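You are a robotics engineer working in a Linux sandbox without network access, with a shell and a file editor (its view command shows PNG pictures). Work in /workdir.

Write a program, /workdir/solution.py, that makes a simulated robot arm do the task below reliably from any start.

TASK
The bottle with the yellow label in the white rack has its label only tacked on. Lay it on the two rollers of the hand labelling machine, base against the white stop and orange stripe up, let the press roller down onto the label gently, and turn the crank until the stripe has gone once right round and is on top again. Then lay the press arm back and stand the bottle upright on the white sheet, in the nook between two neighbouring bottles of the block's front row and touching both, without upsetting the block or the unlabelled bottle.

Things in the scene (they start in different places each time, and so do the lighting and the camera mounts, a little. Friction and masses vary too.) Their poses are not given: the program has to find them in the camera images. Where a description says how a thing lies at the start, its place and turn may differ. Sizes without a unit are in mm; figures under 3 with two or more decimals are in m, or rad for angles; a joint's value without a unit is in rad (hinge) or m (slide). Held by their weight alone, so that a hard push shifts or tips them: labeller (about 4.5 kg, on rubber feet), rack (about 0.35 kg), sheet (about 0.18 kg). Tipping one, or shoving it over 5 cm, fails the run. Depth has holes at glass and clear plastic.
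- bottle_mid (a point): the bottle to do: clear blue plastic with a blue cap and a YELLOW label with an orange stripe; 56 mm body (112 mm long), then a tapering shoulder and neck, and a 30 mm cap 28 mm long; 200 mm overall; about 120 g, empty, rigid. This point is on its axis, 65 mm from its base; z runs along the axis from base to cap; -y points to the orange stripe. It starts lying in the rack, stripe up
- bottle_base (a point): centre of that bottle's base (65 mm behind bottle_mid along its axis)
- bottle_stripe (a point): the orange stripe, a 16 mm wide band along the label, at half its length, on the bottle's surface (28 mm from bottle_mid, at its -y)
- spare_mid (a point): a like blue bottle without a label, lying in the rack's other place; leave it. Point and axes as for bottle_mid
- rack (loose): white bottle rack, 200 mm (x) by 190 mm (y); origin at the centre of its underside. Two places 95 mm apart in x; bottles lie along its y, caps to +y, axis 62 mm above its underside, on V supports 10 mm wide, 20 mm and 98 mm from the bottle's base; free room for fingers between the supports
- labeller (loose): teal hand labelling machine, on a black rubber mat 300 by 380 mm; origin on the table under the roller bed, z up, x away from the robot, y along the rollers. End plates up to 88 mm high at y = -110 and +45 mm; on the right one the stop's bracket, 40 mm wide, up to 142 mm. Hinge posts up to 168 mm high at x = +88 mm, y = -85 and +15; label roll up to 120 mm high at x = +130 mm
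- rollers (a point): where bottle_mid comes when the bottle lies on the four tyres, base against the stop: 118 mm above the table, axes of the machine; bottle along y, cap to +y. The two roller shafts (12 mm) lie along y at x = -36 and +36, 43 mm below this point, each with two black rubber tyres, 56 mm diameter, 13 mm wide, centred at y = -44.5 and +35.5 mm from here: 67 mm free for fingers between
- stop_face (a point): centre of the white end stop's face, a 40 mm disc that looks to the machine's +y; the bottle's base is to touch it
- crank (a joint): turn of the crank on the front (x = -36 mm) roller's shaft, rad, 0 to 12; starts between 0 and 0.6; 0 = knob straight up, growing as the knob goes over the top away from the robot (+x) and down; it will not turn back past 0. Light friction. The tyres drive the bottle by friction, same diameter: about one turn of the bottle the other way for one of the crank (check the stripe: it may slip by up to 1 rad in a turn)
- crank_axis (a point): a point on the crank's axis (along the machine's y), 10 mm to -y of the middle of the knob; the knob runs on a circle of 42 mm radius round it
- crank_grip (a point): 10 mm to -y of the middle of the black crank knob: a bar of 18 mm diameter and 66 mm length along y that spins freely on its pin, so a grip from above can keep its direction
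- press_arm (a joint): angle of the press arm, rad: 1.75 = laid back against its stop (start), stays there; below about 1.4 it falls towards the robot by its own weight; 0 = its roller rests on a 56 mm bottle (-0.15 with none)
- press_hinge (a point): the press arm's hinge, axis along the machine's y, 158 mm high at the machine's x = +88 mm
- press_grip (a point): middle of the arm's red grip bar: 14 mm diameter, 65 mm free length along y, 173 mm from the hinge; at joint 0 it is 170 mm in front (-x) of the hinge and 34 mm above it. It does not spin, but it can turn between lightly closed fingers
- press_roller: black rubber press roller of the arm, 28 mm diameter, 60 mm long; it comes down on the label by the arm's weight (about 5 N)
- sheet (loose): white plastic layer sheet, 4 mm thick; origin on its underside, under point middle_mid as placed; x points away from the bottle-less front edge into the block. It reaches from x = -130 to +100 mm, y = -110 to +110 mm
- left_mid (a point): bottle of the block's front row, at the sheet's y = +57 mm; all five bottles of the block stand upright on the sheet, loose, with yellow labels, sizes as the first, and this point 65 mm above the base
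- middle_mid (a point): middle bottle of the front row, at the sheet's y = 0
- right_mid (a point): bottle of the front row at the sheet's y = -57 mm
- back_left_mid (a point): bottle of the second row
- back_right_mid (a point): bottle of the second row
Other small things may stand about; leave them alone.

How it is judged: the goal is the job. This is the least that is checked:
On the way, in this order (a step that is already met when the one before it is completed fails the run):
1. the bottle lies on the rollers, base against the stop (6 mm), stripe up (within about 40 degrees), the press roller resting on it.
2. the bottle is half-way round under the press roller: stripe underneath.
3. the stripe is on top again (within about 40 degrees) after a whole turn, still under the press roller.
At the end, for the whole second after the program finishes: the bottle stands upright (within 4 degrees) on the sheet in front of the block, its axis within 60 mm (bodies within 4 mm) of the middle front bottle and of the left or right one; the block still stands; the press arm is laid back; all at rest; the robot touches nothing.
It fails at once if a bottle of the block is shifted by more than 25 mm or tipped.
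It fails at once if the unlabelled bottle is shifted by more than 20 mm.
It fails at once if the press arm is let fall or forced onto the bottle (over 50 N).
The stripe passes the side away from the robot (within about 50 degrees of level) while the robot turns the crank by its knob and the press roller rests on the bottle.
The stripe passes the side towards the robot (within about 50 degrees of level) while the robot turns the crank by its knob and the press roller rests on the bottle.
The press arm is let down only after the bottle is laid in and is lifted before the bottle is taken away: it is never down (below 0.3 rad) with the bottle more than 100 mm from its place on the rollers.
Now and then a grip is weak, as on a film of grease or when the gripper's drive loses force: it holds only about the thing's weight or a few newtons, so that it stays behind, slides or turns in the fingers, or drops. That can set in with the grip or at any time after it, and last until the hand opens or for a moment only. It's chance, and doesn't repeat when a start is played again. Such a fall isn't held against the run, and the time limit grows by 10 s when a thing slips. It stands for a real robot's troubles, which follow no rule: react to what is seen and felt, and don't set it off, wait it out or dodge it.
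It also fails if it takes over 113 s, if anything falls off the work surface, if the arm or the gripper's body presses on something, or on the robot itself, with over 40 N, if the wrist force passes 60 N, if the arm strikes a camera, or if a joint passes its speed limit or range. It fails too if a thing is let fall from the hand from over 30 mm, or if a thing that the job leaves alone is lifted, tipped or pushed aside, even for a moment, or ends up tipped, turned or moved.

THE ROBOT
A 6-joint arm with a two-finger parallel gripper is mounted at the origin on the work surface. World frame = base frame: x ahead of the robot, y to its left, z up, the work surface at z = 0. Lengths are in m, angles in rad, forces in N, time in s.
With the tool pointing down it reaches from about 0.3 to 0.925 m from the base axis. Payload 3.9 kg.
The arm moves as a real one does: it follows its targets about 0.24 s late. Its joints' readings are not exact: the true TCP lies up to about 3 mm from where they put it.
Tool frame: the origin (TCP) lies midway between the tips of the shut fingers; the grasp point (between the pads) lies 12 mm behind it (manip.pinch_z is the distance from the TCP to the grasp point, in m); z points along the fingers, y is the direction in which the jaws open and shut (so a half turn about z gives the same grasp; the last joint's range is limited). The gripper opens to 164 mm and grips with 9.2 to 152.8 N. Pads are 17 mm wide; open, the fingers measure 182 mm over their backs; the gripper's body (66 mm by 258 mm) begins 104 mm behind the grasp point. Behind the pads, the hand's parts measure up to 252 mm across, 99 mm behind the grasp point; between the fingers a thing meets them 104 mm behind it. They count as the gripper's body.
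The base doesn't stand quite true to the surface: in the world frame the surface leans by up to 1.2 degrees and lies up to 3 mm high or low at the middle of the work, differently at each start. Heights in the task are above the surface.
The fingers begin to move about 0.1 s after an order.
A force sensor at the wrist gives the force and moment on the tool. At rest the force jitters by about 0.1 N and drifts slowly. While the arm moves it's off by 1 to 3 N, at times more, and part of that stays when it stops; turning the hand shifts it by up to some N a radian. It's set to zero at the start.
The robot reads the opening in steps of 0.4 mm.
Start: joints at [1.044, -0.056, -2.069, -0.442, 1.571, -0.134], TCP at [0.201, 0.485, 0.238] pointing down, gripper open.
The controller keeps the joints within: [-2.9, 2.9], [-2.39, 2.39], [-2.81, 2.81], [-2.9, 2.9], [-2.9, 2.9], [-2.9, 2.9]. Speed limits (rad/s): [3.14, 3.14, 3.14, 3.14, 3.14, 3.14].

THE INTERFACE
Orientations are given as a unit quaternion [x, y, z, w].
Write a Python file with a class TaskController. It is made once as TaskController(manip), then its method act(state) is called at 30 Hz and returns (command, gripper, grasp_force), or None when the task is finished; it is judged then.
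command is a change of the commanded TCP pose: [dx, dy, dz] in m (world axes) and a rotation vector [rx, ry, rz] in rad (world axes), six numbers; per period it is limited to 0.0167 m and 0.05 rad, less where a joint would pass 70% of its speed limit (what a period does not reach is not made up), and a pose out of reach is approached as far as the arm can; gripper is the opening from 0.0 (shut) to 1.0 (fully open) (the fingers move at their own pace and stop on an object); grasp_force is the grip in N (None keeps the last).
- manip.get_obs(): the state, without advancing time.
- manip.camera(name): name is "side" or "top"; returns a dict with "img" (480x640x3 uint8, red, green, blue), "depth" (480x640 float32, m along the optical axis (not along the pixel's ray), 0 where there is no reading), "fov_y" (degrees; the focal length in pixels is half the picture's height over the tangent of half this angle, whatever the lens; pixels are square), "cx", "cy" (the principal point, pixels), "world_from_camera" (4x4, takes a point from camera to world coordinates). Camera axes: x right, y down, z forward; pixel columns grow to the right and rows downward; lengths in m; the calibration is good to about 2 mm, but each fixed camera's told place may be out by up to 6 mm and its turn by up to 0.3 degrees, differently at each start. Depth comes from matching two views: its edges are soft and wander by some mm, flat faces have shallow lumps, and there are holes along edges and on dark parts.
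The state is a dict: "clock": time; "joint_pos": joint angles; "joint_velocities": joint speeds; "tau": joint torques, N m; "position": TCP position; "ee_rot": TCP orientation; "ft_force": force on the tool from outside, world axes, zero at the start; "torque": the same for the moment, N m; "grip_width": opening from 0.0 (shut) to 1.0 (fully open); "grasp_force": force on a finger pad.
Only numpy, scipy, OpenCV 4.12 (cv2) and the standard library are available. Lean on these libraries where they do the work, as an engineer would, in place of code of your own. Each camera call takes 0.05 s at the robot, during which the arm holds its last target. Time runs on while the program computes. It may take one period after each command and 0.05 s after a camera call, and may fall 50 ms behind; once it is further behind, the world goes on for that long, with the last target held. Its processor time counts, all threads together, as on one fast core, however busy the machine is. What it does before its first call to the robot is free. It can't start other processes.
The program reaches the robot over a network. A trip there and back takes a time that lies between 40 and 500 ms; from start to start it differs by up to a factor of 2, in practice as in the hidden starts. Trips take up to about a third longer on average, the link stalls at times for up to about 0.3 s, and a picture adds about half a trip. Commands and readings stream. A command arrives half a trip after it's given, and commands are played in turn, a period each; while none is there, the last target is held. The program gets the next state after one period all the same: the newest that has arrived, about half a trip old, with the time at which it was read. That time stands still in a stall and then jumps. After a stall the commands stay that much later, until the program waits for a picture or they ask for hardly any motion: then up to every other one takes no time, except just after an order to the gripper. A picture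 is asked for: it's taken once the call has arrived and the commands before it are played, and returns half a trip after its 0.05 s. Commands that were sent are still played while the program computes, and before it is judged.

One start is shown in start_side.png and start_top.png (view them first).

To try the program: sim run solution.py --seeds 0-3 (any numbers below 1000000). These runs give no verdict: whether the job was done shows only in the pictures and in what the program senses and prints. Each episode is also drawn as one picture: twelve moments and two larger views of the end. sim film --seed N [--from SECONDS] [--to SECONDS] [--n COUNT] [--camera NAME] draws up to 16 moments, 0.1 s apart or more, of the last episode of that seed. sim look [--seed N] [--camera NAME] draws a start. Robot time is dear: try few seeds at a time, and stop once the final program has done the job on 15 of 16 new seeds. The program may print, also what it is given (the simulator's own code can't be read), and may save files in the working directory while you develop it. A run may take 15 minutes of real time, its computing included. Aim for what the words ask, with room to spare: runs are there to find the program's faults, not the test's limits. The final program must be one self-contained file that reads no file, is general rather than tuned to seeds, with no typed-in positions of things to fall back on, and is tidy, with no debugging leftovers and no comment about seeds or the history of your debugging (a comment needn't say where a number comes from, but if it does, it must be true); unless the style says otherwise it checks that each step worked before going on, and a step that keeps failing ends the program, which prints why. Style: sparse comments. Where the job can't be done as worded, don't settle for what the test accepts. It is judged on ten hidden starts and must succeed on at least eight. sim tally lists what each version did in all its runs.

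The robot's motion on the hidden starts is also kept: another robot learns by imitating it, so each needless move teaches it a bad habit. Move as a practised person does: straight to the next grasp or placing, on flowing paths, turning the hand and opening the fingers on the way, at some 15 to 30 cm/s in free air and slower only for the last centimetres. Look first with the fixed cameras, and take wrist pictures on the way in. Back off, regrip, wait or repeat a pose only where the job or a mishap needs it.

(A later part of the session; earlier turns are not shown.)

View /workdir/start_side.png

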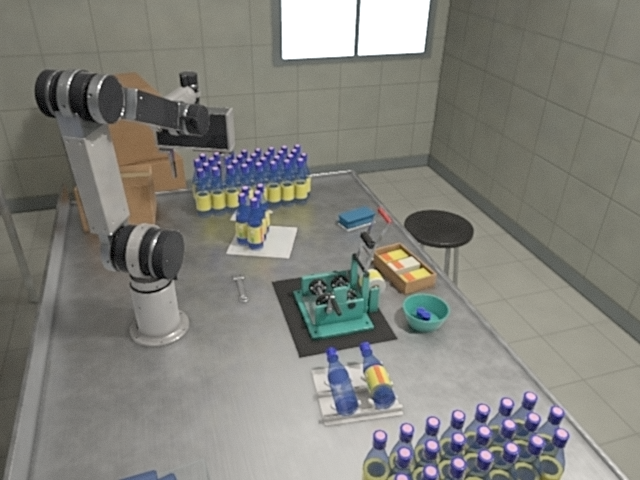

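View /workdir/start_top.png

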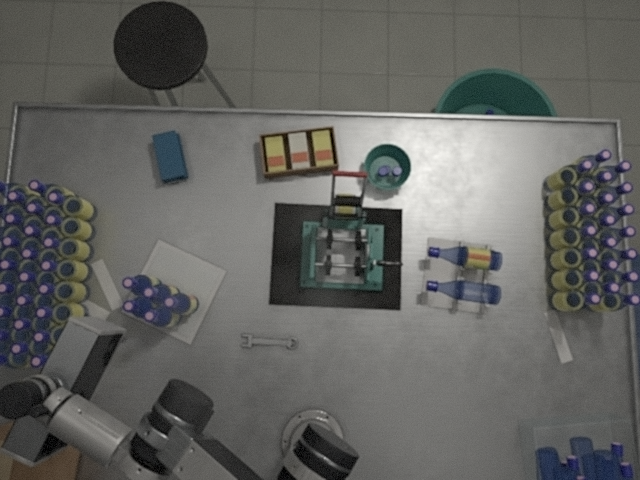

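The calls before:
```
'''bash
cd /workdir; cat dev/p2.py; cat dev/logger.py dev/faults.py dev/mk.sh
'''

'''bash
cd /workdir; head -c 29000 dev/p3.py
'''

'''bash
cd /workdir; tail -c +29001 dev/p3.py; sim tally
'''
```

```text


def fit_bottle(views, bottle, lean=0.02):
    """Refine a pose; height and slope (rad) are trusted to within `lean`."""
    across = unit(np.cross(bottle.axis, Z))
    spread, x = np.array([0.02, 0.02, lean / 10, 0.1, lean]), np.zeros(5)

    def posed(x):
        return Bottle(bottle.mid + x[:3], unit(bottle.axis + x[3] * across + x[4] * np.cross(across, bottle.axis)))

    for reach in (5, 2.5):
        outlines = [bottle_edges(view, *posed(x), reach) for view in views]
        x = robust_fit(lambda x: np.concatenate([x / spread] + [o(*posed(x)) for o in outlines]), x)
    return posed(x)


def find_stripe(top, bottle, press_down):
    """The stripe's angle from the top of a lying bottle, towards its right.

    Where no orange shows, the result is None, unless the stripe may be under the press roller."""
    around = np.radians(np.arange(-180, 180, 3))
    right = unit(np.cross(bottle.axis, Z))
    normal = np.outer(np.sin(around), right) + np.outer(np.cos(around), np.cross(right, bottle.axis))
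    points = bottle.mid + RADIUS * normal[:, None] + np.outer(np.linspace(-0.022, 0.022, 12), bottle.axis)
    sight = unit(top.eye - bottle.mid)
    across = unit(np.cross(bottle.axis, sight))
    offset, facing = RADIUS * normal @ across, np.maximum(normal @ sight, 0)
    facing[press_down & (abs(offset - 0.042 * across[2]) < 0.014)] = 0
    blur = np.exp(-0.5 * ((offset - offset[:, None]) / 0.0055) ** 2) * facing
    expected = blur @ (abs(wrap(around - around[:, None])) < 0.29) / (blur.sum(1, keepdims=True) + 1e-9)
    yellow = top.at(top.yellow, points).mean(1)
    orange = np.clip((top.at(top.redness, points).mean(1) / np.maximum(yellow, 0.15) - 0.05) / 0.85, 0, 1)
    weight = facing * (yellow > 0.12)
    gain = weight @ (orange[:, None] ** 2 - (orange[:, None] - expected) ** 2)
    if gain.max() > 0.25:
        return around[gain.argmax()]
    return 0.0 if press_down and weight.sum() > 8 else None


def press_bar(angle):
    return HINGE + PRESS_RADIUS * np.array([-np.cos(angle + PRESS_RISE), 0, np.sin(angle + PRESS_RISE)])


def knob(angle):
    return CRANK + CRANK_RADIUS * np.array([np.sin(angle), 0, np.cos(angle)])


def find_press(views, machine):
    """The press arm's angle, by its red bar; None if that is hidden."""
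    angles = np.arange(-0.2, 1.85, 0.01)
    points = apply(machine, np.array([press_bar(a) for a in angles])[:, None] + np.outer(np.linspace(-0.035, 0.035, 15), Y))
    red = [np.clip(v.at(v.redness, points) - np.maximum(0, v.at(v.yellow, points) - 0.3), 0, 0.5).mean(1) for v in views]
    score = sum(red)
    return angles[score.argmax()] if score.max() > 0.15 else None


def find_knob(views, machine, angles):
    """Which of the crank angles fits best: the knob covers the teal plates and stands out in depth."""
    line = np.array([knob(a) for a in angles])[:, None] + np.outer(np.linspace(-0.018, 0.04, 16), Y)
    score = np.zeros(len(angles))
    for view in views:
        side = unit(np.cross(Y, apply(inv(machine), view.eye) - CRANK))
        on, off = (np.mean([view.at(view.pink, apply(machine, line + s * side)) for s in (w, -w)], (0, 2)) for w in (0.005, 0.014))
        points = apply(machine, line)
        ahead = (points - view.eye) @ view.pose[:3, 2] - view.at(view.depth, points) * view.scale
        score += (on - off) / 25 + 0.5 * np.exp(-((ahead - 0.004) / 0.016) ** 2).mean(1)
    return angles[score.argmax()]


# -------------------------------------------------------------------- motion

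def spline(poses, values, count):
    """Positions, rotations and values along the smooth curve that has `poses` for its control points."""
    poses = np.array(poses)
    quats = Rotation.from_matrix(poses[:, :3, :3]).as_quat()
    quats[1:] *= np.cumprod(np.sign((quats[1:] * quats[:-1]).sum(1)))[:, None]
    degree = min(2, len(poses) - 1)
    knots = np.r_[[0] * degree, np.linspace(0, 1, len(poses) - degree + 1), [1] * degree]
    curve = BSpline(knots, np.c_[poses[:, :3, 3], quats, values], degree)(np.linspace(0, 1, count))
    return np.c_[curve[:, :3], unit(curve[:, 3:7])], curve[:, 7]


def frames(track):
    poses = np.tile(np.eye(4), (len(track), 1, 1))
    poses[:, :3, 3], poses[:, :3, :3] = track[:, :3], Rotation.from_quat(track[:, 3:]).as_matrix()
    return poses


def timed(poses, speeds):
    """One pose per period along that curve, from rest to rest."""
    curve, limit = spline(poses, speeds, 40 * len(poses))
    steps = np.diff(np.c_[curve[:, :3], 2 * TURN_LEVER * curve[:, 3:]], axis=0)
    lengths = norm(steps, axis=1) + 1e-9
    bend = norm(np.diff(steps / lengths[:, None], axis=0), axis=1) / lengths[1:] + 1e-6
    squared = np.r_[0, np.minimum(limit[1:-1] ** 2, np.maximum(ACCELERATION / bend, 1e-4)), 0]
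    gain = 2 * ACCELERATION * np.r_[0, np.cumsum(lengths)]
    speed = np.sqrt(np.maximum(0, np.minimum(np.minimum.accumulate(squared - gain) + gain,
                                             np.minimum.accumulate((squared + gain)[::-1])[::-1] - gain)))
    times = np.r_[0, np.cumsum(2 * lengths / (speed[1:] + speed[:-1] + 1e-6))]
    ticks = np.arange(-3, times[-1] * RATE + 5) / RATE
    track = np.array([np.interp(ticks, times, column) for column in curve.T]).T
    return frames(gaussian_filter1d(track, 1.6, axis=0, mode="nearest", radius=4))




import pickle as _pk, os as _os, time as _tm
np.set_printoptions(precision=3, suppress=True, linewidth=160)
_Base = TaskController
class _Manip:
    def __init__(s, m, o): s.m, s.o, s.pinch_z = m, o, m.pinch_z
    def get_obs(s): return s.m.get_obs()
    def camera(s, n):
        c = s.m.camera(n); s.o._pics.append((n, len(s.o._log), c, s.m.get_obs())); return c
class TaskController(_Base):
    def __init__(s, manip):
        s._log, s._pics, s._cpu = [], [], []
        _Base.__init__(s, _Manip(manip, s))
    def act(s, state):
        t = _tm.process_time()
        try: out = _Base.act(s, state)
        except Exception:
            import traceback; print(traceback.format_exc()); out = None
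        g, names = s.job, []
        while g is not None and hasattr(g, 'gi_code'): names.append(g.gi_code.co_name); g = g.gi_yieldfrom
        if hasattr(s, 'arm'):
            s._log.append(dict(state, hand=s.arm.hand(state['joint_pos']), target=s.target.copy(), opening=s.opening, grip=s.grip, step='/'.join(names[1:]), cpu=_tm.process_time() - t))
        if out is None:
            key = '%.0f' % (abs(s._pics[0][2]['world_from_camera'][:3, 3]) @ [1e3, 1e5, 1e6])
            _pk.dump(dict(log=s._log, pics=s._pics, machine=getattr(s, 'machine', None)), open('/workdir/data/run_%s.pkl' % key, 'wb'))
            print('log', key)
        return out

import glob as _gl, json as _js
_Logged = TaskController
class TaskController(_Logged):
    def __init__(s, manip):
        _Logged.__init__(s, manip); s._f = []
        for f in sorted(_gl.glob('/workdir/data/fault_*.json')):
            try: _os.rename(f, f + '.used')
            except OSError: continue
            s._f = _js.load(open(f + '.used')); print('FAULT', s._f); break
        s._n, s._left = 0, 0
    def pick(s, here, grasp):
        s._picks = getattr(s, '_picks', 0) + 1
        if s._f and s._f[0][:2] == ['turn', s._picks]:
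            _, _, ang, slide = s._f.pop(0); print('inject turn', ang, slide)
            g = frame(grasp[:3, 3] + Z * slide, turn(Y * ang) @ grasp[:3, :3])
            yield from _Logged.pick(s, here, g); s.held = inv(grasp)
        else: yield from _Logged.pick(s, here, grasp)
    def lower_press(s):
        yield from _Logged.lower_press(s)
        if s._f and s._f[0][0] == 'short': s.stripe -= s._f.pop(0)[1]
    def set_up(s):
        _Logged.set_up(s)
    def act(s, state):
        out = _Logged.act(s, state)
        if out is None or not s._log: return out
        if s._f and s._f[0][0] in s._log[-1]['step'] and s.gauge:
            s._n += 1
            if s._n > s._f[0][1] * 30:
                _, _, s._left, by = s._f.pop(0); s._n = 0; s._w = (s.width + by) / STROKE; print('inject at', round(state['clock'], 1), apply(inv(s.machine), s.hand[:3, 3]))
        if s._left > 0:
            s._left -= 1; return out[0], s._w, out[2]
        return out
import sys,json,glob,os
for f in glob.glob('/workdir/data/fault_*'): os.remove(f)
for i,a in enumerate(sys.argv[1:]): json.dump(eval(a),open('/workdir/data/fault_%02d.json'%i,'w'))
cd /workdir; cat dev/p1.py dev/p2.py dev/p3.py > dev/sol.py; cat dev/sol.py dev/logger.py > dev/run.py
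```

```text
TURN_LEVER, ACCELERATION = 0.23, 0.55
FAST, BRISK, SLOW, CREEP, TOUCH = 0.28, 0.14, 0.05, 0.015, 0.005
SMEAR = 0.013  # s^2: the arm's lag cuts a curve by this times the sideways acceleration
MARGIN, ATTEMPTS = 0.025, 5
BOTTLE_GRIP, LIGHT_GRIP = 16, 9.5
WIDE, NARROW = 0.084, 0.042

# Grasps of the bottle: the hand's lean towards the cap, and the place on the axis. A plumb hand
# would hit the laid-back press arm, and only one that leans to the cap can stand the bottle up.
FROM_BASE, FROM_CAP = [(-0.89, 0.004), (-0.8, -0.002)], [(0.84, 0.015), (0.72, 0.015)]
STOPGAPS = [(lean, 0.01) for lean in (0, -0.4, 0.4)]

HAND_BALLS = np.array([[0, y, z, 0.033] for y in np.linspace(-0.104, 0.104, 7) for z in (-0.135, -0.175, -0.215)]
                      + [[x, y, -0.111, 0.008] for x in (-0.026, 0.026) for y in (-0.122, -0.085, 0.085, 0.122)]
                      + [[0, 0, z, 0.045] for z in (-0.27, -0.33)])
BOTTLE_BALLS = [(-0.04, 0.031), (-0.005, 0.028), (0.03, 0.028), (0.075, 0.022), (0.12, 0.018)]
MACHINE_BOXES = np.array([[[-0.10, -0.16, 0], [0.10, 0.08, 0.02]], [[-0.075, -0.118, 0], [0.1, 0.053, 0.103]],
                          [[-0.02, -0.118, 0], [0.02, -0.1, 0.142]], [[-0.087, -0.2, 0], [0.015, -0.12, 0.126]],
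                          [[0.076, -0.095, 0], [0.175, 0.025, 0.168]]])
PRESS_BOX = np.array([[-0.178, -0.04, -0.014], [0, 0.04, 0.042]])


def box_distance(points, box):
    beyond = abs(points - box.mean(0)) - (box[1] - box[0]) / 2
    return norm(np.maximum(beyond, 0), axis=-1) + np.minimum(beyond.max(-1), 0)


def hand_frame(point, fingers, jaws):
    return frame(point, np.c_[np.cross(jaws, fingers), jaws, fingers])


def bottle_frame(bottle, back=Z):
    """The bottle's pose, with x towards `back`, the side that the hand is on."""
    y = unit(np.cross(bottle.axis, back))
    return frame(bottle.mid, np.c_[np.cross(y, bottle.axis), y, bottle.axis])


def as_bottle(pose):
    return Bottle(pose[:3, 3], pose[:3, 2])


def approach(here, grasp):
    """The poses through which the hand comes in to a bottle."""
    pose = here @ grasp
    return [shifted(pose, (0.4 * here[:3, 0] - 0.7 * pose[:3, 2]) * distance) for distance in (0.08, 0.04, 0)]


def level(bottle):
    return Bottle(bottle.mid, unit(bottle.axis * [1, 1, 0]))


def upright(cap):
    return Bottle(cap - TOP * Z, Z)


class Mishap(Exception):
    """A step went wrong and may be tried again."""


class TaskController:
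    def __init__(self, manip):
        self.manip, self.job = manip, self.run()
        self.opening, self.grip = STROKE, BOTTLE_GRIP
        self.held = None  # the bottle's pose in the hand
        self.gauge = None  # the openings between which the thing in the fingers is still there

    def act(self, state):
        self.state = state
        try:
            return next(self.job), self.opening / STROKE, self.grip
        except StopIteration:
            print("done")
        except Failure as why:
            print("stopped:", why)
        return None

    # ---- senses

    @property
    def width(self):
        return self.state["grip_width"] * STROKE

    @property
    def force(self):
        return np.array(self.state["ft_force"])

    @property
    def hand(self):
        """Where the hand is."""
        return self.arm.hand(self.state["joint_pos"])

    @property
    def aim(self):
        """Where the hand has been sent."""
        return self.arm.hand(inverse(self.target))

    def look(self, *cameras, settle=0.35):
        yield from self.wait(settle)
        views, joints = [], []
        for name in cameras:
            views.append(View(self.manip.camera(name), self.cameras[name]))
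            self.state = self.manip.get_obs()
            joints.append(self.state["joint_pos"])
        self.arm.sight(views, joints)
        return views

    def feels(self, direction, newtons):
        """A test for the force along `direction` having risen by so much."""
        start = self.force
        return lambda: (self.force - start) @ direction > newtons

    # ---- moves

    def wait(self, seconds, until=None):
        for _ in range(round(seconds * RATE)):
            if until and until():
                return True
            yield np.zeros(6)
        return False

    def move(self, poses, speeds, opening=None, until=None, limit=25):
        """Follow a curve, the fingers going to `opening` on the way. True if `until` cut it short."""
        track, force = timed([self.aim, *poses], [speeds[0], *speeds]), self.force
        for pose in track:
            if self.gauge and not self.gauge[0] < self.width < self.gauge[1]:
                raise Mishap("the grip slipped")
            if norm(self.force - force) > limit:
                yield from self.ease()
                raise Mishap("something is in the way")
            if until and until():
                return True
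            if opening and norm(pose[:3, 3] - track[0, :3, 3]) > 0.07:
                self.opening = opening
            yield self.step(pose)
        return False

    def step(self, pose):
        last, self.target = self.target, forward(self.arm.joints(pose))
        return np.r_[(self.target - last)[:3, 3], cv2.Rodrigues(self.target[:3, :3] @ last[:3, :3].T)[0][:, 0]]

    def ease(self):
        """Take back, at once, what the hand has not been able to follow."""
        aim, hand = self.aim, self.hand
        count = 2 + int(max(norm((aim - hand)[:3, 3]) / 0.014, norm((aim - hand)[:3, :3]) / 0.05))
        for pose in frames(spline([aim, hand], [0, 0], count)[0])[1:]:
            yield self.step(pose)

    def clearance(self, poses, loaded=True):
        """For each pose, how far each joint and each ball that stands for the arm, hand or load is from harm."""
        balls = list(HAND_BALLS)
        if loaded:
            reach = max(self.opening, self.width) / 2 + 0.006
            balls += [[0, y, z, 0.011] for y in (reach, -reach) for z in (0.002, -0.035, -0.07)]
        if loaded and self.held is not None:
            balls += [[*apply(self.held, Z * along), radius] for along, radius in BOTTLE_BALLS]
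        balls, poses = np.array(balls), np.array(poses)
        q, wrist, left, link = posture(inv(self.arm.base) @ poses @ inv(self.arm.pinch))
        arm = np.stack([wrist - along * link - aside * left for along, aside in
                        ((0.08, 0), (0.15, 0), (LINK, 0), (LINK, 0.06), (LINK, 0.12))], 1)
        points = np.concatenate([poses[:, None, :3, 3] + balls[:, :3] @ poses[:, :3, :3].transpose(0, 2, 1),
                                 apply(self.arm.base, arm)], 1)
        radii = np.r_[balls[:, 3], 0.042, 0.042, 0.055, 0.055, 0.055]
        local = apply(inv(self.machine), points)
        beside = cdist(points[..., :2].reshape(-1, 2), self.standing).min(1).reshape(points.shape[:2])
        gaps = [points[..., 2], np.maximum(norm(points[..., :2], axis=2) - 0.075, points[..., 2] - 0.35),
                box_distance(apply(inv(self.rack), points), self.rack_box),
                box_distance((local - HINGE) @ turn(Y * self.press), PRESS_BOX)]
        gaps += [box_distance(local, box) for box in MACHINE_BOXES]
        gaps += [np.hypot(np.maximum(0, beside - radius), np.maximum(0, points[..., 2] - height))
                 for radius, height in ((RADIUS, 0.15), (CAP_RADIUS, CAP_HEIGHT))]
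        return np.c_[np.min(gaps, 0) - radii, 0.2 * np.minimum(q - JOINT_LOW, JOINT_HIGH - q)]

    def room(self, *poses):
        return self.clearance(poses, loaded=False).min()

    def route(self, first, last):
        """The shortest of a family of detours, between two runs of poses, that keeps clear of things."""
        joints = self.arm.joints(first[-1]), self.arm.joints(last[0])
        ends = first[-1][:3, 3], last[0][:3, 3]
        options = []
        for shares in ((0.3, 0.7), (0.03, 0.97)):
            turns = [self.arm.hand(joints[0] + share * (joints[1] - joints[0]))[:3, :3] for share in shares]
            line = ends[0] + np.outer(shares, ends[1] - ends[0])
            detours = [line + np.array(weight)[:, None] * (rise * Z - pull * unit(line * [1, 1, 0]))
                       for weight, rise, pull in product(([1, 1], [1, 0.4], [0.4, 1]), (0.015, 0.05, 0.1, 0.16, 0.26),
                                                         (0, 0.05, 0.1, 0.16, 0.24, -0.1))]
            detours.sort(key=lambda vias: norm(np.diff([ends[0], *vias, ends[1]], axis=0), axis=1).sum())
            options += [(vias, turns) for vias in detours]
        start, end = (frame((a + b)[:3, 3] / 2, a[:3, :3]) for a, b in (first[-2:], last[:2]))
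        best = -np.inf, None
        for vias, turns in options:
            vias = list(map(frame, vias, turns))
            curve = spline([start, first[-1], *vias, last[0], end], np.zeros(6), 36)[0]
            gaps = self.clearance(frames(curve))
            along = np.r_[0, np.cumsum(norm(np.diff(curve[:, :3], axis=0), axis=1))][:, None]
            at_ends = np.minimum(gaps[0] + 0.1 * along, gaps[-1] + 0.1 * (along[-1] - along))
            spare = (gaps - np.minimum(at_ends - np.clip(at_ends / 2, 0.003, 0.012), MARGIN)).min()
            if spare > best[0]:
                best = spare, vias
            if spare >= 0:
                break
        if best[0] < -0.018:
            raise Failure("there is no clear way for the arm")
        return [*first, *best[1], *last]

    def travel(self, arrive, speeds, opening=None, limit=25):
        """Back out, cross over and come in through the poses `arrive`."""
        aim = self.aim
        if self.held is not None:
            out = 0.07 * Z + 0.012 * (aim @ self.held)[:3, 2]
        else:
            out = 0.012 * Z - 0.05 * aim[:3, 2] * (self.width < 0.12)
        poses = self.route([aim, shifted(aim, out / 2), shifted(aim, out)], arrive)
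        yield from self.move(poses[1:], [BRISK, FAST, FAST, FAST, *speeds], opening, limit=limit)

    def close(self, size, grip, play):
        """Grip a thing of the given size; once more if the pads do not feel the force asked for."""
        for again in (False, True):
            if again:
                yield from self.release(size + 0.012)
                yield from self.wait(1, until=lambda: self.width > size + 0.008)
            self.opening, self.grip = 0.0, grip
            yield from self.wait(1.5, until=lambda: self.width < size + 0.002)
            yield from self.wait(0.1)
            if self.state["grasp_force"] > 0.6 * grip or self.width < size - 0.004:
                break
        self.gauge = size - 0.004, size + play

    def release(self, opening):
        self.opening, self.held, self.gauge = opening, None, None
        yield from self.wait(0.2)

    def plumb(self, points):
        """The hand pointing down at points of the machine, its jaws across the shafts."""
        options = [[self.machine @ hand_frame(point, -Z, jaws) for point in points] for jaws in (-X, X)]
        return min(options, key=lambda poses: abs(inverse(poses[0])[5] - self.state["joint_pos"][5]))

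    def take_bar(self, point, size):
        """Grip a bar of the machine; returns how hard it pushes the hand along the machine's x."""
        above = self.plumb([point + Z * height for height in (0.06, 0.025, 0)])
        yield from self.travel(above, [FAST, BRISK, SLOW], NARROW)
        yield from self.wait(0.1)
        free = self.force
        yield from self.close(size, LIGHT_GRIP, 0.016)
        return (self.force - free) @ self.machine[:3, 0]

    def swing(self, centre, points, speeds, until=None):
        """Carry a bar of the machine along an arc."""
        out = np.array(points) - centre
        points = points + out * (SMEAR * np.square(speeds) / dot(out, out))[:, None]
        return (yield from self.move(self.plumb(points), speeds, until=until, limit=38))

    # ---- the job

    def run(self):
        self.set_up()
        steps = ((self.load, self.refind_bottle), (self.align, self.refind_knob), (self.lower_press, self.refind_press),
                 (self.turn_crank, self.refind_knob), (self.raise_press, self.refind_press), (self.stand, self.refind_bottle))
        for step, refind in steps:
            for attempt in range(ATTEMPTS):
                try:
                    if attempt:
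                        self.gauge = None
                        yield from refind()
                    yield from step()
                    break
                except Mishap as why:
                    print(f"{step.__name__}: {why}")
            else:
                raise Failure(f"{step.__name__} keeps failing")

    def set_up(self):
        self.cameras = {name: View(self.manip.camera(name)) for name in ("top", "side")}
        views = top, _ = list(self.cameras.values())
        self.target = forward(self.state["joint_pos"])
        place, self.bottle = survey(views)
        self.machine, self.press, self.rack = on_table(place), PRESS_BACK, bottle_frame(self.bottle)
        self.rollers = self.machine @ bottle_frame(Bottle(ROLLERS, Y))
        spare = max((1, -1), key=lambda side: top.at(top.blue, apply(self.rack, [[0, side * 0.095, 0]]))[0])
        self.rack_box = np.sort([[-RACK_HEIGHT, -0.053 * spare, -0.075], [RADIUS, 0.148 * spare, TOP]], 0)
        groups = cap_groups(top)
        self.standing = np.vstack(groups)[:, :2]
        self.row, self.front = find_block(top, groups)
        self.crank = max(0, find_knob(views, self.machine, np.arange(-0.1, 0.72, 0.02)))
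        self.stripe = None  # how far the crank has to turn to bring the stripe to the top
        self.arm = Arm(views, self.manip.pinch_z)
        self.arm.sight(views, [self.state["joint_pos"]] * 2)

    def back_off(self, opening, distance):
        yield from self.release(opening)
        yield from self.wait(0.2)
        yield from self.move([shifted(self.aim, -distance * self.aim[:3, 2])], [BRISK], limit=45)

    def refind_bottle(self):
        yield from self.wait(0.3)
        if self.held is not None and self.width > 0.018:
            if self.aim[2, 3] < 0.16:
                yield from self.move([shifted(self.aim, 0.02 * Z)], [SLOW], limit=45)
            self.relocate((yield from self.look("side", "top")))
        else:
            yield from self.back_off(WIDE, 0.06 * (self.aim[2, 3] < 0.13))
            self.bottle = yield from self.search()

    def refind_knob(self):
        yield from self.back_off(NARROW, 0.24 - self.aim[2, 3])
        yield from self.move([shifted(self.aim, [-0.03, 0.08, 0])], [BRISK])
        views = yield from self.look("side", "top")
        self.turned_to(find_knob(views, self.machine, self.crank + np.arange(-2, 1.2, 0.02)))

    def refind_press(self):
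        yield from self.back_off(NARROW, 0.04)
        press = find_press((yield from self.look("side", "top", settle=0.6)), self.machine)
        if press is None:
            raise Failure("the press arm is not in sight")
        self.press = 0 if abs(press) < 0.05 else PRESS_BACK if press > 1.65 else press

    def search(self):
        """Where the bottle has come to rest; the arm steps aside if it is in the way of the cameras."""
        here = self.state["joint_pos"][0]
        for swing in (0, -np.copysign(0.8, here), np.copysign(0.7, here)):
            if swing:
                aside = self.arm.hand([here + swing, -0.1, -1.95, -0.28, np.pi / 2, self.state["joint_pos"][5] / 2])
                yield from self.travel([shifted(aside, -0.01 * Z), aside], [FAST, FAST])
            last = None
            for _ in range(8):
                top, = yield from self.look("top", settle=0.2)
                bottle = self.spot(top)
                if bottle is None:
                    break
                if last and norm(bottle.mid - last.mid) < 0.005:
                    if 0 < abs(bottle.axis[2]) < 0.9:
                        bottle = fit_bottle([top, *(yield from self.look("side", settle=0))], bottle, 0.04)
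                    return bottle
                last = bottle
        raise Failure("the bottle is lost")

    def spot(self, top):
        for cap in np.vstack(cap_groups(top)):
            gap = norm(self.standing - cap[:2], axis=1).min()
            if gap > 0.03 and (gap > 0.2 or norm(cap - self.row[1]) < 0.25) \
                    and abs(top.lift(*top.project(cap).round().astype(int))[2] - CAP_HEIGHT) < 0.02:
                return upright(centre_cap(top, top.pink, cap))
        bottle = find_loose_bottle(top, self.standing)
        if bottle is None:
            return None
        mid, axis = bottle
        for height in (RADIUS + MAT_TOP / 2, RACK_HEIGHT, ROLLERS[2]):
            if abs(mid[2] - height) < 0.008 and abs(axis[2]) < 0.1:
                mid = mid + (top.eye - mid) * (height - mid[2]) / (top.eye - mid)[2]
                return level(fit_bottle([top], Bottle(mid, unit(axis * [1, 1, 0])), 0.002))
        return fit_bottle([top], bottle, 0.002)

    def relocate(self, views):
        """Find the bottle in the hand again."""
        hand = self.hand
        bottle = find_held_bottle(views, hand)
        if bottle is None:
            raise Mishap("the bottle does not show in the hand")
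        mid, axis = fit_bottle(views, bottle, 0.1)
        jaws = hand[:3, 1]
        bottle = Bottle(mid - jaws * (jaws @ (mid - hand[:3, 3])), unit(axis - jaws * (jaws @ axis)))
        self.held, self.gauge = inv(hand) @ bottle_frame(bottle, -hand[:3, 2]), (self.width - 0.004, 0.064)

    def choose_grasp(self, bottle, goal, grasps):
        """The bottle's frame and the hand's pose in it that leave room both there and at the goal; or None."""
        backs = [Z] if bottle.axis[2] < 0.9 else [turn(Z * yaw) @ self.front for yaw in (0, -0.8, 0.8, -1.6, 1.6)]
        options = []
        for rank, (back, (lean, along)) in enumerate(product(backs, grasps)):
            here = bottle_frame(bottle, back)
            for jaws in (Y, -Y):
                grasp = hand_frame(along * Z, -np.sin(lean) * Z - np.cos(lean) * X, jaws)
                start, end = here @ grasp, (here if goal is None else goal) @ grasp
                room = self.room(*approach(here, grasp))
                twist = abs(np.diff([self.state["joint_pos"][5], inverse(start)[5], inverse(end)[5]])).sum()
                if room > 0.007 and self.room(end) > 0.003:
                    options.append((min(room, 0.012) - 0.0005 * rank - 0.0003 * twist, here, grasp))
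        return max(options, key=lambda option: option[0])[1:] if options else None

    def rests(self):
        """Places to put the bottle down for a new grasp, best first."""
        yield self.rollers
        top, hand = self.cameras["top"], self.aim[:3, 3]
        spots = [bottle_frame(Bottle(reach * heading(azimuth) + RADIUS * Z, heading(azimuth + np.pi / 2 + yaw)))
                 for reach, azimuth, yaw in product((0.34, 0.42, 0.5, 0.6, 0.7), np.arange(-1.3, 1.3, 0.13), (0, -0.6, 0.6, np.pi))]
        bed = np.mgrid[-RADIUS:0, -0.06:0.061:0.015, -0.09:0.16:0.015].reshape(3, -1).T
        for spot in sorted(spots, key=lambda spot: norm(spot[:3, 3] - hand)):
            pixels = top.project(apply(spot, bed)).round().astype(int).clip(0, [639, 479])
            if np.percentile(top.lift(*pixels.T)[:, 2], 97) < 0.012 and self.room(spot @ inv(self.held)) > 0.01 \
                    and self.choose_grasp(as_bottle(spot), self.rollers, FROM_BASE + FROM_CAP):
                yield spot
        yield bottle_frame(upright(self.row[1] + 0.09 * self.front), self.front)

    def fetch(self, goal, grasps):
        """Get hold of the bottle in a way that suits the goal, putting it down in between if need be."""
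        for _ in range(3):
            if self.held is None:
                choices = (self.choose_grasp(self.bottle, *choice) for choice in
                           ((goal, grasps), (self.rollers, FROM_BASE + FROM_CAP), (None, STOPGAPS + FROM_BASE + FROM_CAP)))
                choice = next(filter(None, choices), None)
                if choice is None:
                    raise Failure("the bottle lies where the hand cannot get at it")
                yield from self.pick(*choice)
            if self.room(goal @ inv(self.held)) > 0.002:
                return
            spot = next((spot for spot in self.rests() if self.room(spot @ inv(self.held)) > 0.002), None)
            if spot is None:
                raise Failure("the bottle cannot be put down the way it is held")
            yield from self.put_down(spot)
        raise Failure("no grasp suits the bottle's next place")

    def pick(self, here, grasp):
        yield from self.travel(approach(here, grasp), [FAST, BRISK, SLOW], WIDE, limit=15)
        yield from self.wait(0.15)
        if norm((here - self.rollers)[:3, 3]) < 0.004:
            self.opening, self.grip = 0.0, BOTTLE_GRIP  # the arm's error is known here: close while looking
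        top, = yield from self.look("top", settle=0.2)
        if self.row is None:
            self.row, self.front = find_block(top, cap_groups(top))
            if self.row is None:
                raise Failure("the block of five bottles is not in sight")
        if here[2, 2] < 0.9:
            seen = fit_bottle([top], as_bottle(here), 0.002)
            match, off = likeness(top, seen.mid, seen.axis[None])[0], seen.mid - here[:3, 3]
            print('pick: seen', off * 1000, 'like', match, 'hand', (self.hand - here @ grasp)[:3, 3] * 1000)
            if match < -0.1:
                raise Mishap("the bottle is not between the fingers")
            if match > 0.5:
                here = shifted(here, off if match > 0.8 and norm(off) > 0.004 else here[:3, 2] * (here[:3, 2] @ off))
        if self.opening:
            self.target = forward(self.state["joint_pos"])
            if norm((inv(here) @ self.hand - grasp)[:3, 3] / [0.0015, 0.001, 0.0025]) > 1:
                yield from self.move([here @ grasp], [SLOW])
        yield from self.close(2 * RADIUS, BOTTLE_GRIP, 0.008)
        self.held = inv(self.aim) @ here

    def put_down(self, spot):
        rest = spot @ inv(self.held)
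        yield from self.travel([shifted(rest, [0, 0.008 * (spot is self.rollers), z]) for z in (0.09, 0.035, 0.002)], [FAST, BRISK, CREEP])
        yield from self.wait(0.3)
        here = self.aim @ self.held
        yield from self.release(WIDE)
        self.bottle = as_bottle(shifted(here, -0.002 * Z))

    def load(self):
        yield from self.fetch(self.rollers, FROM_BASE + FROM_CAP)
        rest = self.rollers @ inv(self.held)
        along = self.machine[:3, 1]
        steps = [(0.007, 0.09), (0.007, 0.035), (0.006, 0.006), (-0.0015, 0.003), (-0.0015, 0.001)]
        yield from self.travel([shifted(rest, y * along + z * Z) for y, z in steps], [FAST, BRISK, SLOW, CREEP, CREEP])
        for _ in range(3):
            yield from self.wait(0.25)
            yield from self.release(WIDE)
            top, = yield from self.look("top", settle=0.15)
            seen = fit_bottle([top], as_bottle(self.rollers), 0.002)
            off = apply(inv(self.machine), seen.mid) - ROLLERS
            print('laid', off * 1000, seen.axis @ self.machine[:3, :3], 'like', likeness(top, seen.mid, seen.axis[None]), 'hand', (self.hand - rest)[:3, 3] * 1000)
            if likeness(top, seen.mid, seen.axis[None])[0] < 0.45 or abs(off[0]) > 0.006 or off[1] < -0.004:
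                raise Mishap("the bottle does not lie on the rollers")
            if off[1] < 0.0025:
                self.bottle = Bottle(self.rollers[:3, 3] + off[1] * along, along)
                self.stripe = find_stripe(top, self.bottle, False)
                print('stripe', self.stripe)
                return
            yield from self.close(2 * RADIUS, BOTTLE_GRIP, 0.008)
            yield from self.move([shifted(self.aim, 0.002 * Z), shifted(self.aim, 0.002 * Z - (off[1] + 0.0015) * along)], [CREEP] * 2)
        raise Mishap("the bottle stays off the stop")

    def align(self):
        """A bottle that has been dropped may lie with its stripe anywhere: crank that to the top first."""
        if self.stripe is None:
            self.stripe = 1.9
        elif self.stripe < -0.45 - self.crank:
            self.stripe += 2 * np.pi
        if abs(self.stripe) > 0.45:
            yield from self.turn_crank()

    def lower_press(self):
        if self.press:
            yield from self.take_bar(press_bar(self.press) - 0.002 * Z, 0.014)
            angles = np.linspace(self.press, 0.035, 36)[1:]
            speeds = np.minimum(0.05 + 0.4 * (self.press - angles), 0.4 * angles).clip(0, 0.15)
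            yield from self.swing(HINGE, [press_bar(a) - 0.002 * Z for a in angles], speeds)
            touched = self.feels(Z, 2.5)
            yield from self.move(self.plumb([press_bar(-0.04) - 0.002 * Z]), [TOUCH], until=touched)
            print('touch', touched(), apply(inv(self.machine), self.hand[:3, 3]) - press_bar(0))
            yield from self.release(NARROW)
            self.press = 0
            views = yield from self.look("side", settle=0.1)
            seen = find_press(views, self.machine)
            print('press', seen)
            if seen is None or abs(seen) > 0.06:
                raise Mishap("the press roller does not rest on the bottle")
        self.stripe += 2 * np.pi

    def turned_to(self, angle):
        self.crank, self.stripe = angle, self.stripe - (angle - self.crank)

    def follow_crank(self):
        x, _, z = apply(inv(self.machine), self.hand[:3, 3]) - CRANK
        self.turned_to(self.crank + wrap(np.arctan2(x, z) - self.crank))

    def turn_crank(self):
        yield from self.take_bar(knob(self.crank) - 0.002 * Z, 0.018)
        for _ in range(5):
            start, goal = self.crank, np.clip(self.crank + self.stripe, 0.03, 11.95)
            angles = np.linspace(start, goal, 4 + int(abs(goal - start) / 0.12))[1:]
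            speeds = (0.025 + 0.1 * np.minimum(abs(angles - start), abs(angles - goal))).clip(0, 0.075)
            yield from self.swing(CRANK, [knob(a) - 0.002 * Z for a in angles], speeds, self.follow_crank)
            self.turned_to(goal)
            top, = yield from self.look("top", settle=0.25)
            seen = find_stripe(top, self.bottle, self.press == 0)
            print('stripe', seen, 'crank', self.crank, 'axial', (apply(inv(self.machine), fit_bottle([top], self.bottle, 0.002).mid) - ROLLERS) * 1000)
            self.stripe = 1.9 if seen is None else self.stripe + wrap(seen - self.stripe)
            if abs(self.stripe) < (0.2 if 0.05 < goal < 11.9 else 0.55):
                yield from self.release(NARROW)
                return
        raise Mishap("the stripe does not come to the top")

    def raise_press(self):
        if self.press < PRESS_BACK:
            # Pushed lightly towards its hinge, the rising bar rolls down the pad: the hand goes with that.
            push = yield from self.take_bar(press_bar(self.press) - 0.006 * Z, 0.014)
            print('push', push)
            inward = np.clip((push + 4) / 13000, -0.0012, 0.002) * X
            angles = np.linspace(self.press, PRESS_BACK - 0.005, 36)[1:]
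            speeds = np.minimum(0.04 + 0.2 * (angles - self.press), CREEP + 0.6 * (PRESS_BACK - angles)).clip(0, 0.15)
            depths = np.maximum(0.006 - 0.007 * (angles - self.press), 0.001)
            yield from self.swing(HINGE, [press_bar(a) - d * Z + inward for a, d in zip(angles, depths)], speeds)
            yield from self.wait(0.2)
            yield from self.release(NARROW)
            self.press = PRESS_BACK
            seen = find_press((yield from self.look("side", settle=0.1)), self.machine)
            print('press', seen)
            if seen is None or seen < 1.65:
                raise Mishap("the press arm is not laid back")

    def nook(self):
        """The place for the bottle between the middle bottle and the one nearer to the machine."""
        a, b = self.row[1], min(self.row[::2], key=lambda cap: norm(cap - self.machine[:3, 3]))
        out = unit(np.cross(a - b, Z))
        out *= np.sign(out @ self.front)
        return bottle_frame(upright((a + b) / 2 + out * np.sqrt(4 * RADIUS**2 - norm(a - b) ** 2 / 4)), out)

    def see_row(self, top):
        """Bring the front row's places up to date; returns the other caps near it."""
        caps = find_caps(top, self.row[1, :2] - 0.12, self.row[1, :2] + 0.12)
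        for i, cap in enumerate(self.row):
            if cdist([cap], caps).min(initial=1) < 0.012:
                self.row[i] = centre_cap(top, top.pink, caps[cdist([cap], caps).argmin()])
            elif not top.hidden(cap[None], 0.05)[0]:
                raise Failure("the block has been upset")
        return caps

    def seated(self):
        gaps = np.sort(norm(self.row - (self.bottle.mid + TOP * Z), axis=1))[:2] - 2 * RADIUS
        print('gaps', gaps * 1000)
        return self.held is None and self.bottle.axis[2] == 1 and gaps.max() < 0.0018

    def stand(self):
        if self.seated():
            return
        nook = self.nook()
        yield from self.fetch(nook, FROM_CAP)
        rest = nook @ inv(self.held)
        i
```

```text
f norm((self.aim - rest)[:3, 3]) > 0.08 or norm((self.aim - rest)[:3, :3]) > 0.1:
            steps = [(0.1, 0.07), (0.06, 0.03), (0.04, 0.012)]
            yield from self.travel([shifted(rest, f * self.front + z * Z) for f, z in steps], [FAST, BRISK, SLOW])
        top, = yield from self.look("top")
        self.see_row(top)
        nook = self.nook()
        cap = expected = apply(self.hand @ self.held, TOP * Z)
        if not top.hidden(expected + np.outer([-0.012, 0, 0.012], Y), 0.05).any():
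            caps = find_caps(top, expected[:2] - 0.03, expected[:2] + 0.03, expected[2])
            print('cap off', (caps - expected) * 1000, 'hand', (self.hand - self.aim)[:3, 3] * 1000)
            if cdist([expected], caps).min(initial=1) > 0.007:
                raise Mishap("the bottle has moved in the fingers")
            cap = centre_cap(top, top.pink, caps[cdist([expected], caps).argmin()])
        self.target = forward(self.state["joint_pos"])
        rest = shifted(nook @ inv(self.held), 0.9 * (expected - cap) - 0.0006 * nook[:3, 0])
        out = min(0.04, norm((self.aim - rest)[:2, 3])) * nook[:3, 0]
        steps = [(0.4, 0.005), (0.1, 0.004), (0, 0.003)]
        yield from self.move([shifted(rest, f * out + z * Z) for f, z in steps], [SLOW, 2 * CREEP, CREEP])
        touched = self.feels(Z, 1.8)
        yield from self.move([shifted(rest, -0.004 * Z)], [0.8 * TOUCH], until=touched)
        print('touch', touched(), (self.hand - rest)[:3, 3] * 1000)
        yield from self.release(0.074)
        yield from self.wait(0.1)
        yield from self.move([shifted(self.aim, f * self.front + z * Z) for f, z in ((0.03, 0.02), (0.08, 0.05))], [2 * SLOW, BRISK])
        top, = yield from self.look("top")
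        before = self.row.copy()
        caps, goal = self.see_row(top), apply(nook, TOP * Z)
        print('moved', norm(before - self.row, axis=1) * 1000)
        if cdist([goal], caps).min(initial=1) > 0.02:
            raise Mishap("the bottle does not stand in the nook")
        self.bottle = upright(centre_cap(top, top.pink, caps[cdist([goal], caps).argmin()]))
        if not self.seated():
            raise Mishap("the bottle does not touch both neighbours")
version 1, dev/cap.py: 14 runs, on seeds 0-13; peak wrist force 0 N, highest fall 0 mm, largest shift of a thing to be left alone 0 mm
version 2, dev/explore.py: 1 runs, on seeds 0; peak wrist force 2 N, highest fall 0 mm, largest shift of a thing to be left alone 0 mm
version 3, dev/run.py: 1 runs, on seeds 0; peak wrist force 24 N, highest fall 0 mm, largest shift of a thing to be left alone 0 mm
version 4, dev/run.py: 4 runs, on seeds 0-3; peak wrist force 26 N, highest fall 0 mm, largest shift of a thing to be left alone 3 mm
version 5, dev/run.py: 4 runs, on seeds 4-7; peak wrist force 25 N, highest fall 84 mm, largest shift of a thing to be left alone 10 mm
version 6, dev/run.py: 4 runs, on seeds 8-11; peak wrist force 60 N, highest fall 92 mm, largest shift of a thing to be left alone 47 mm
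The program as it stands hasn't run.
```

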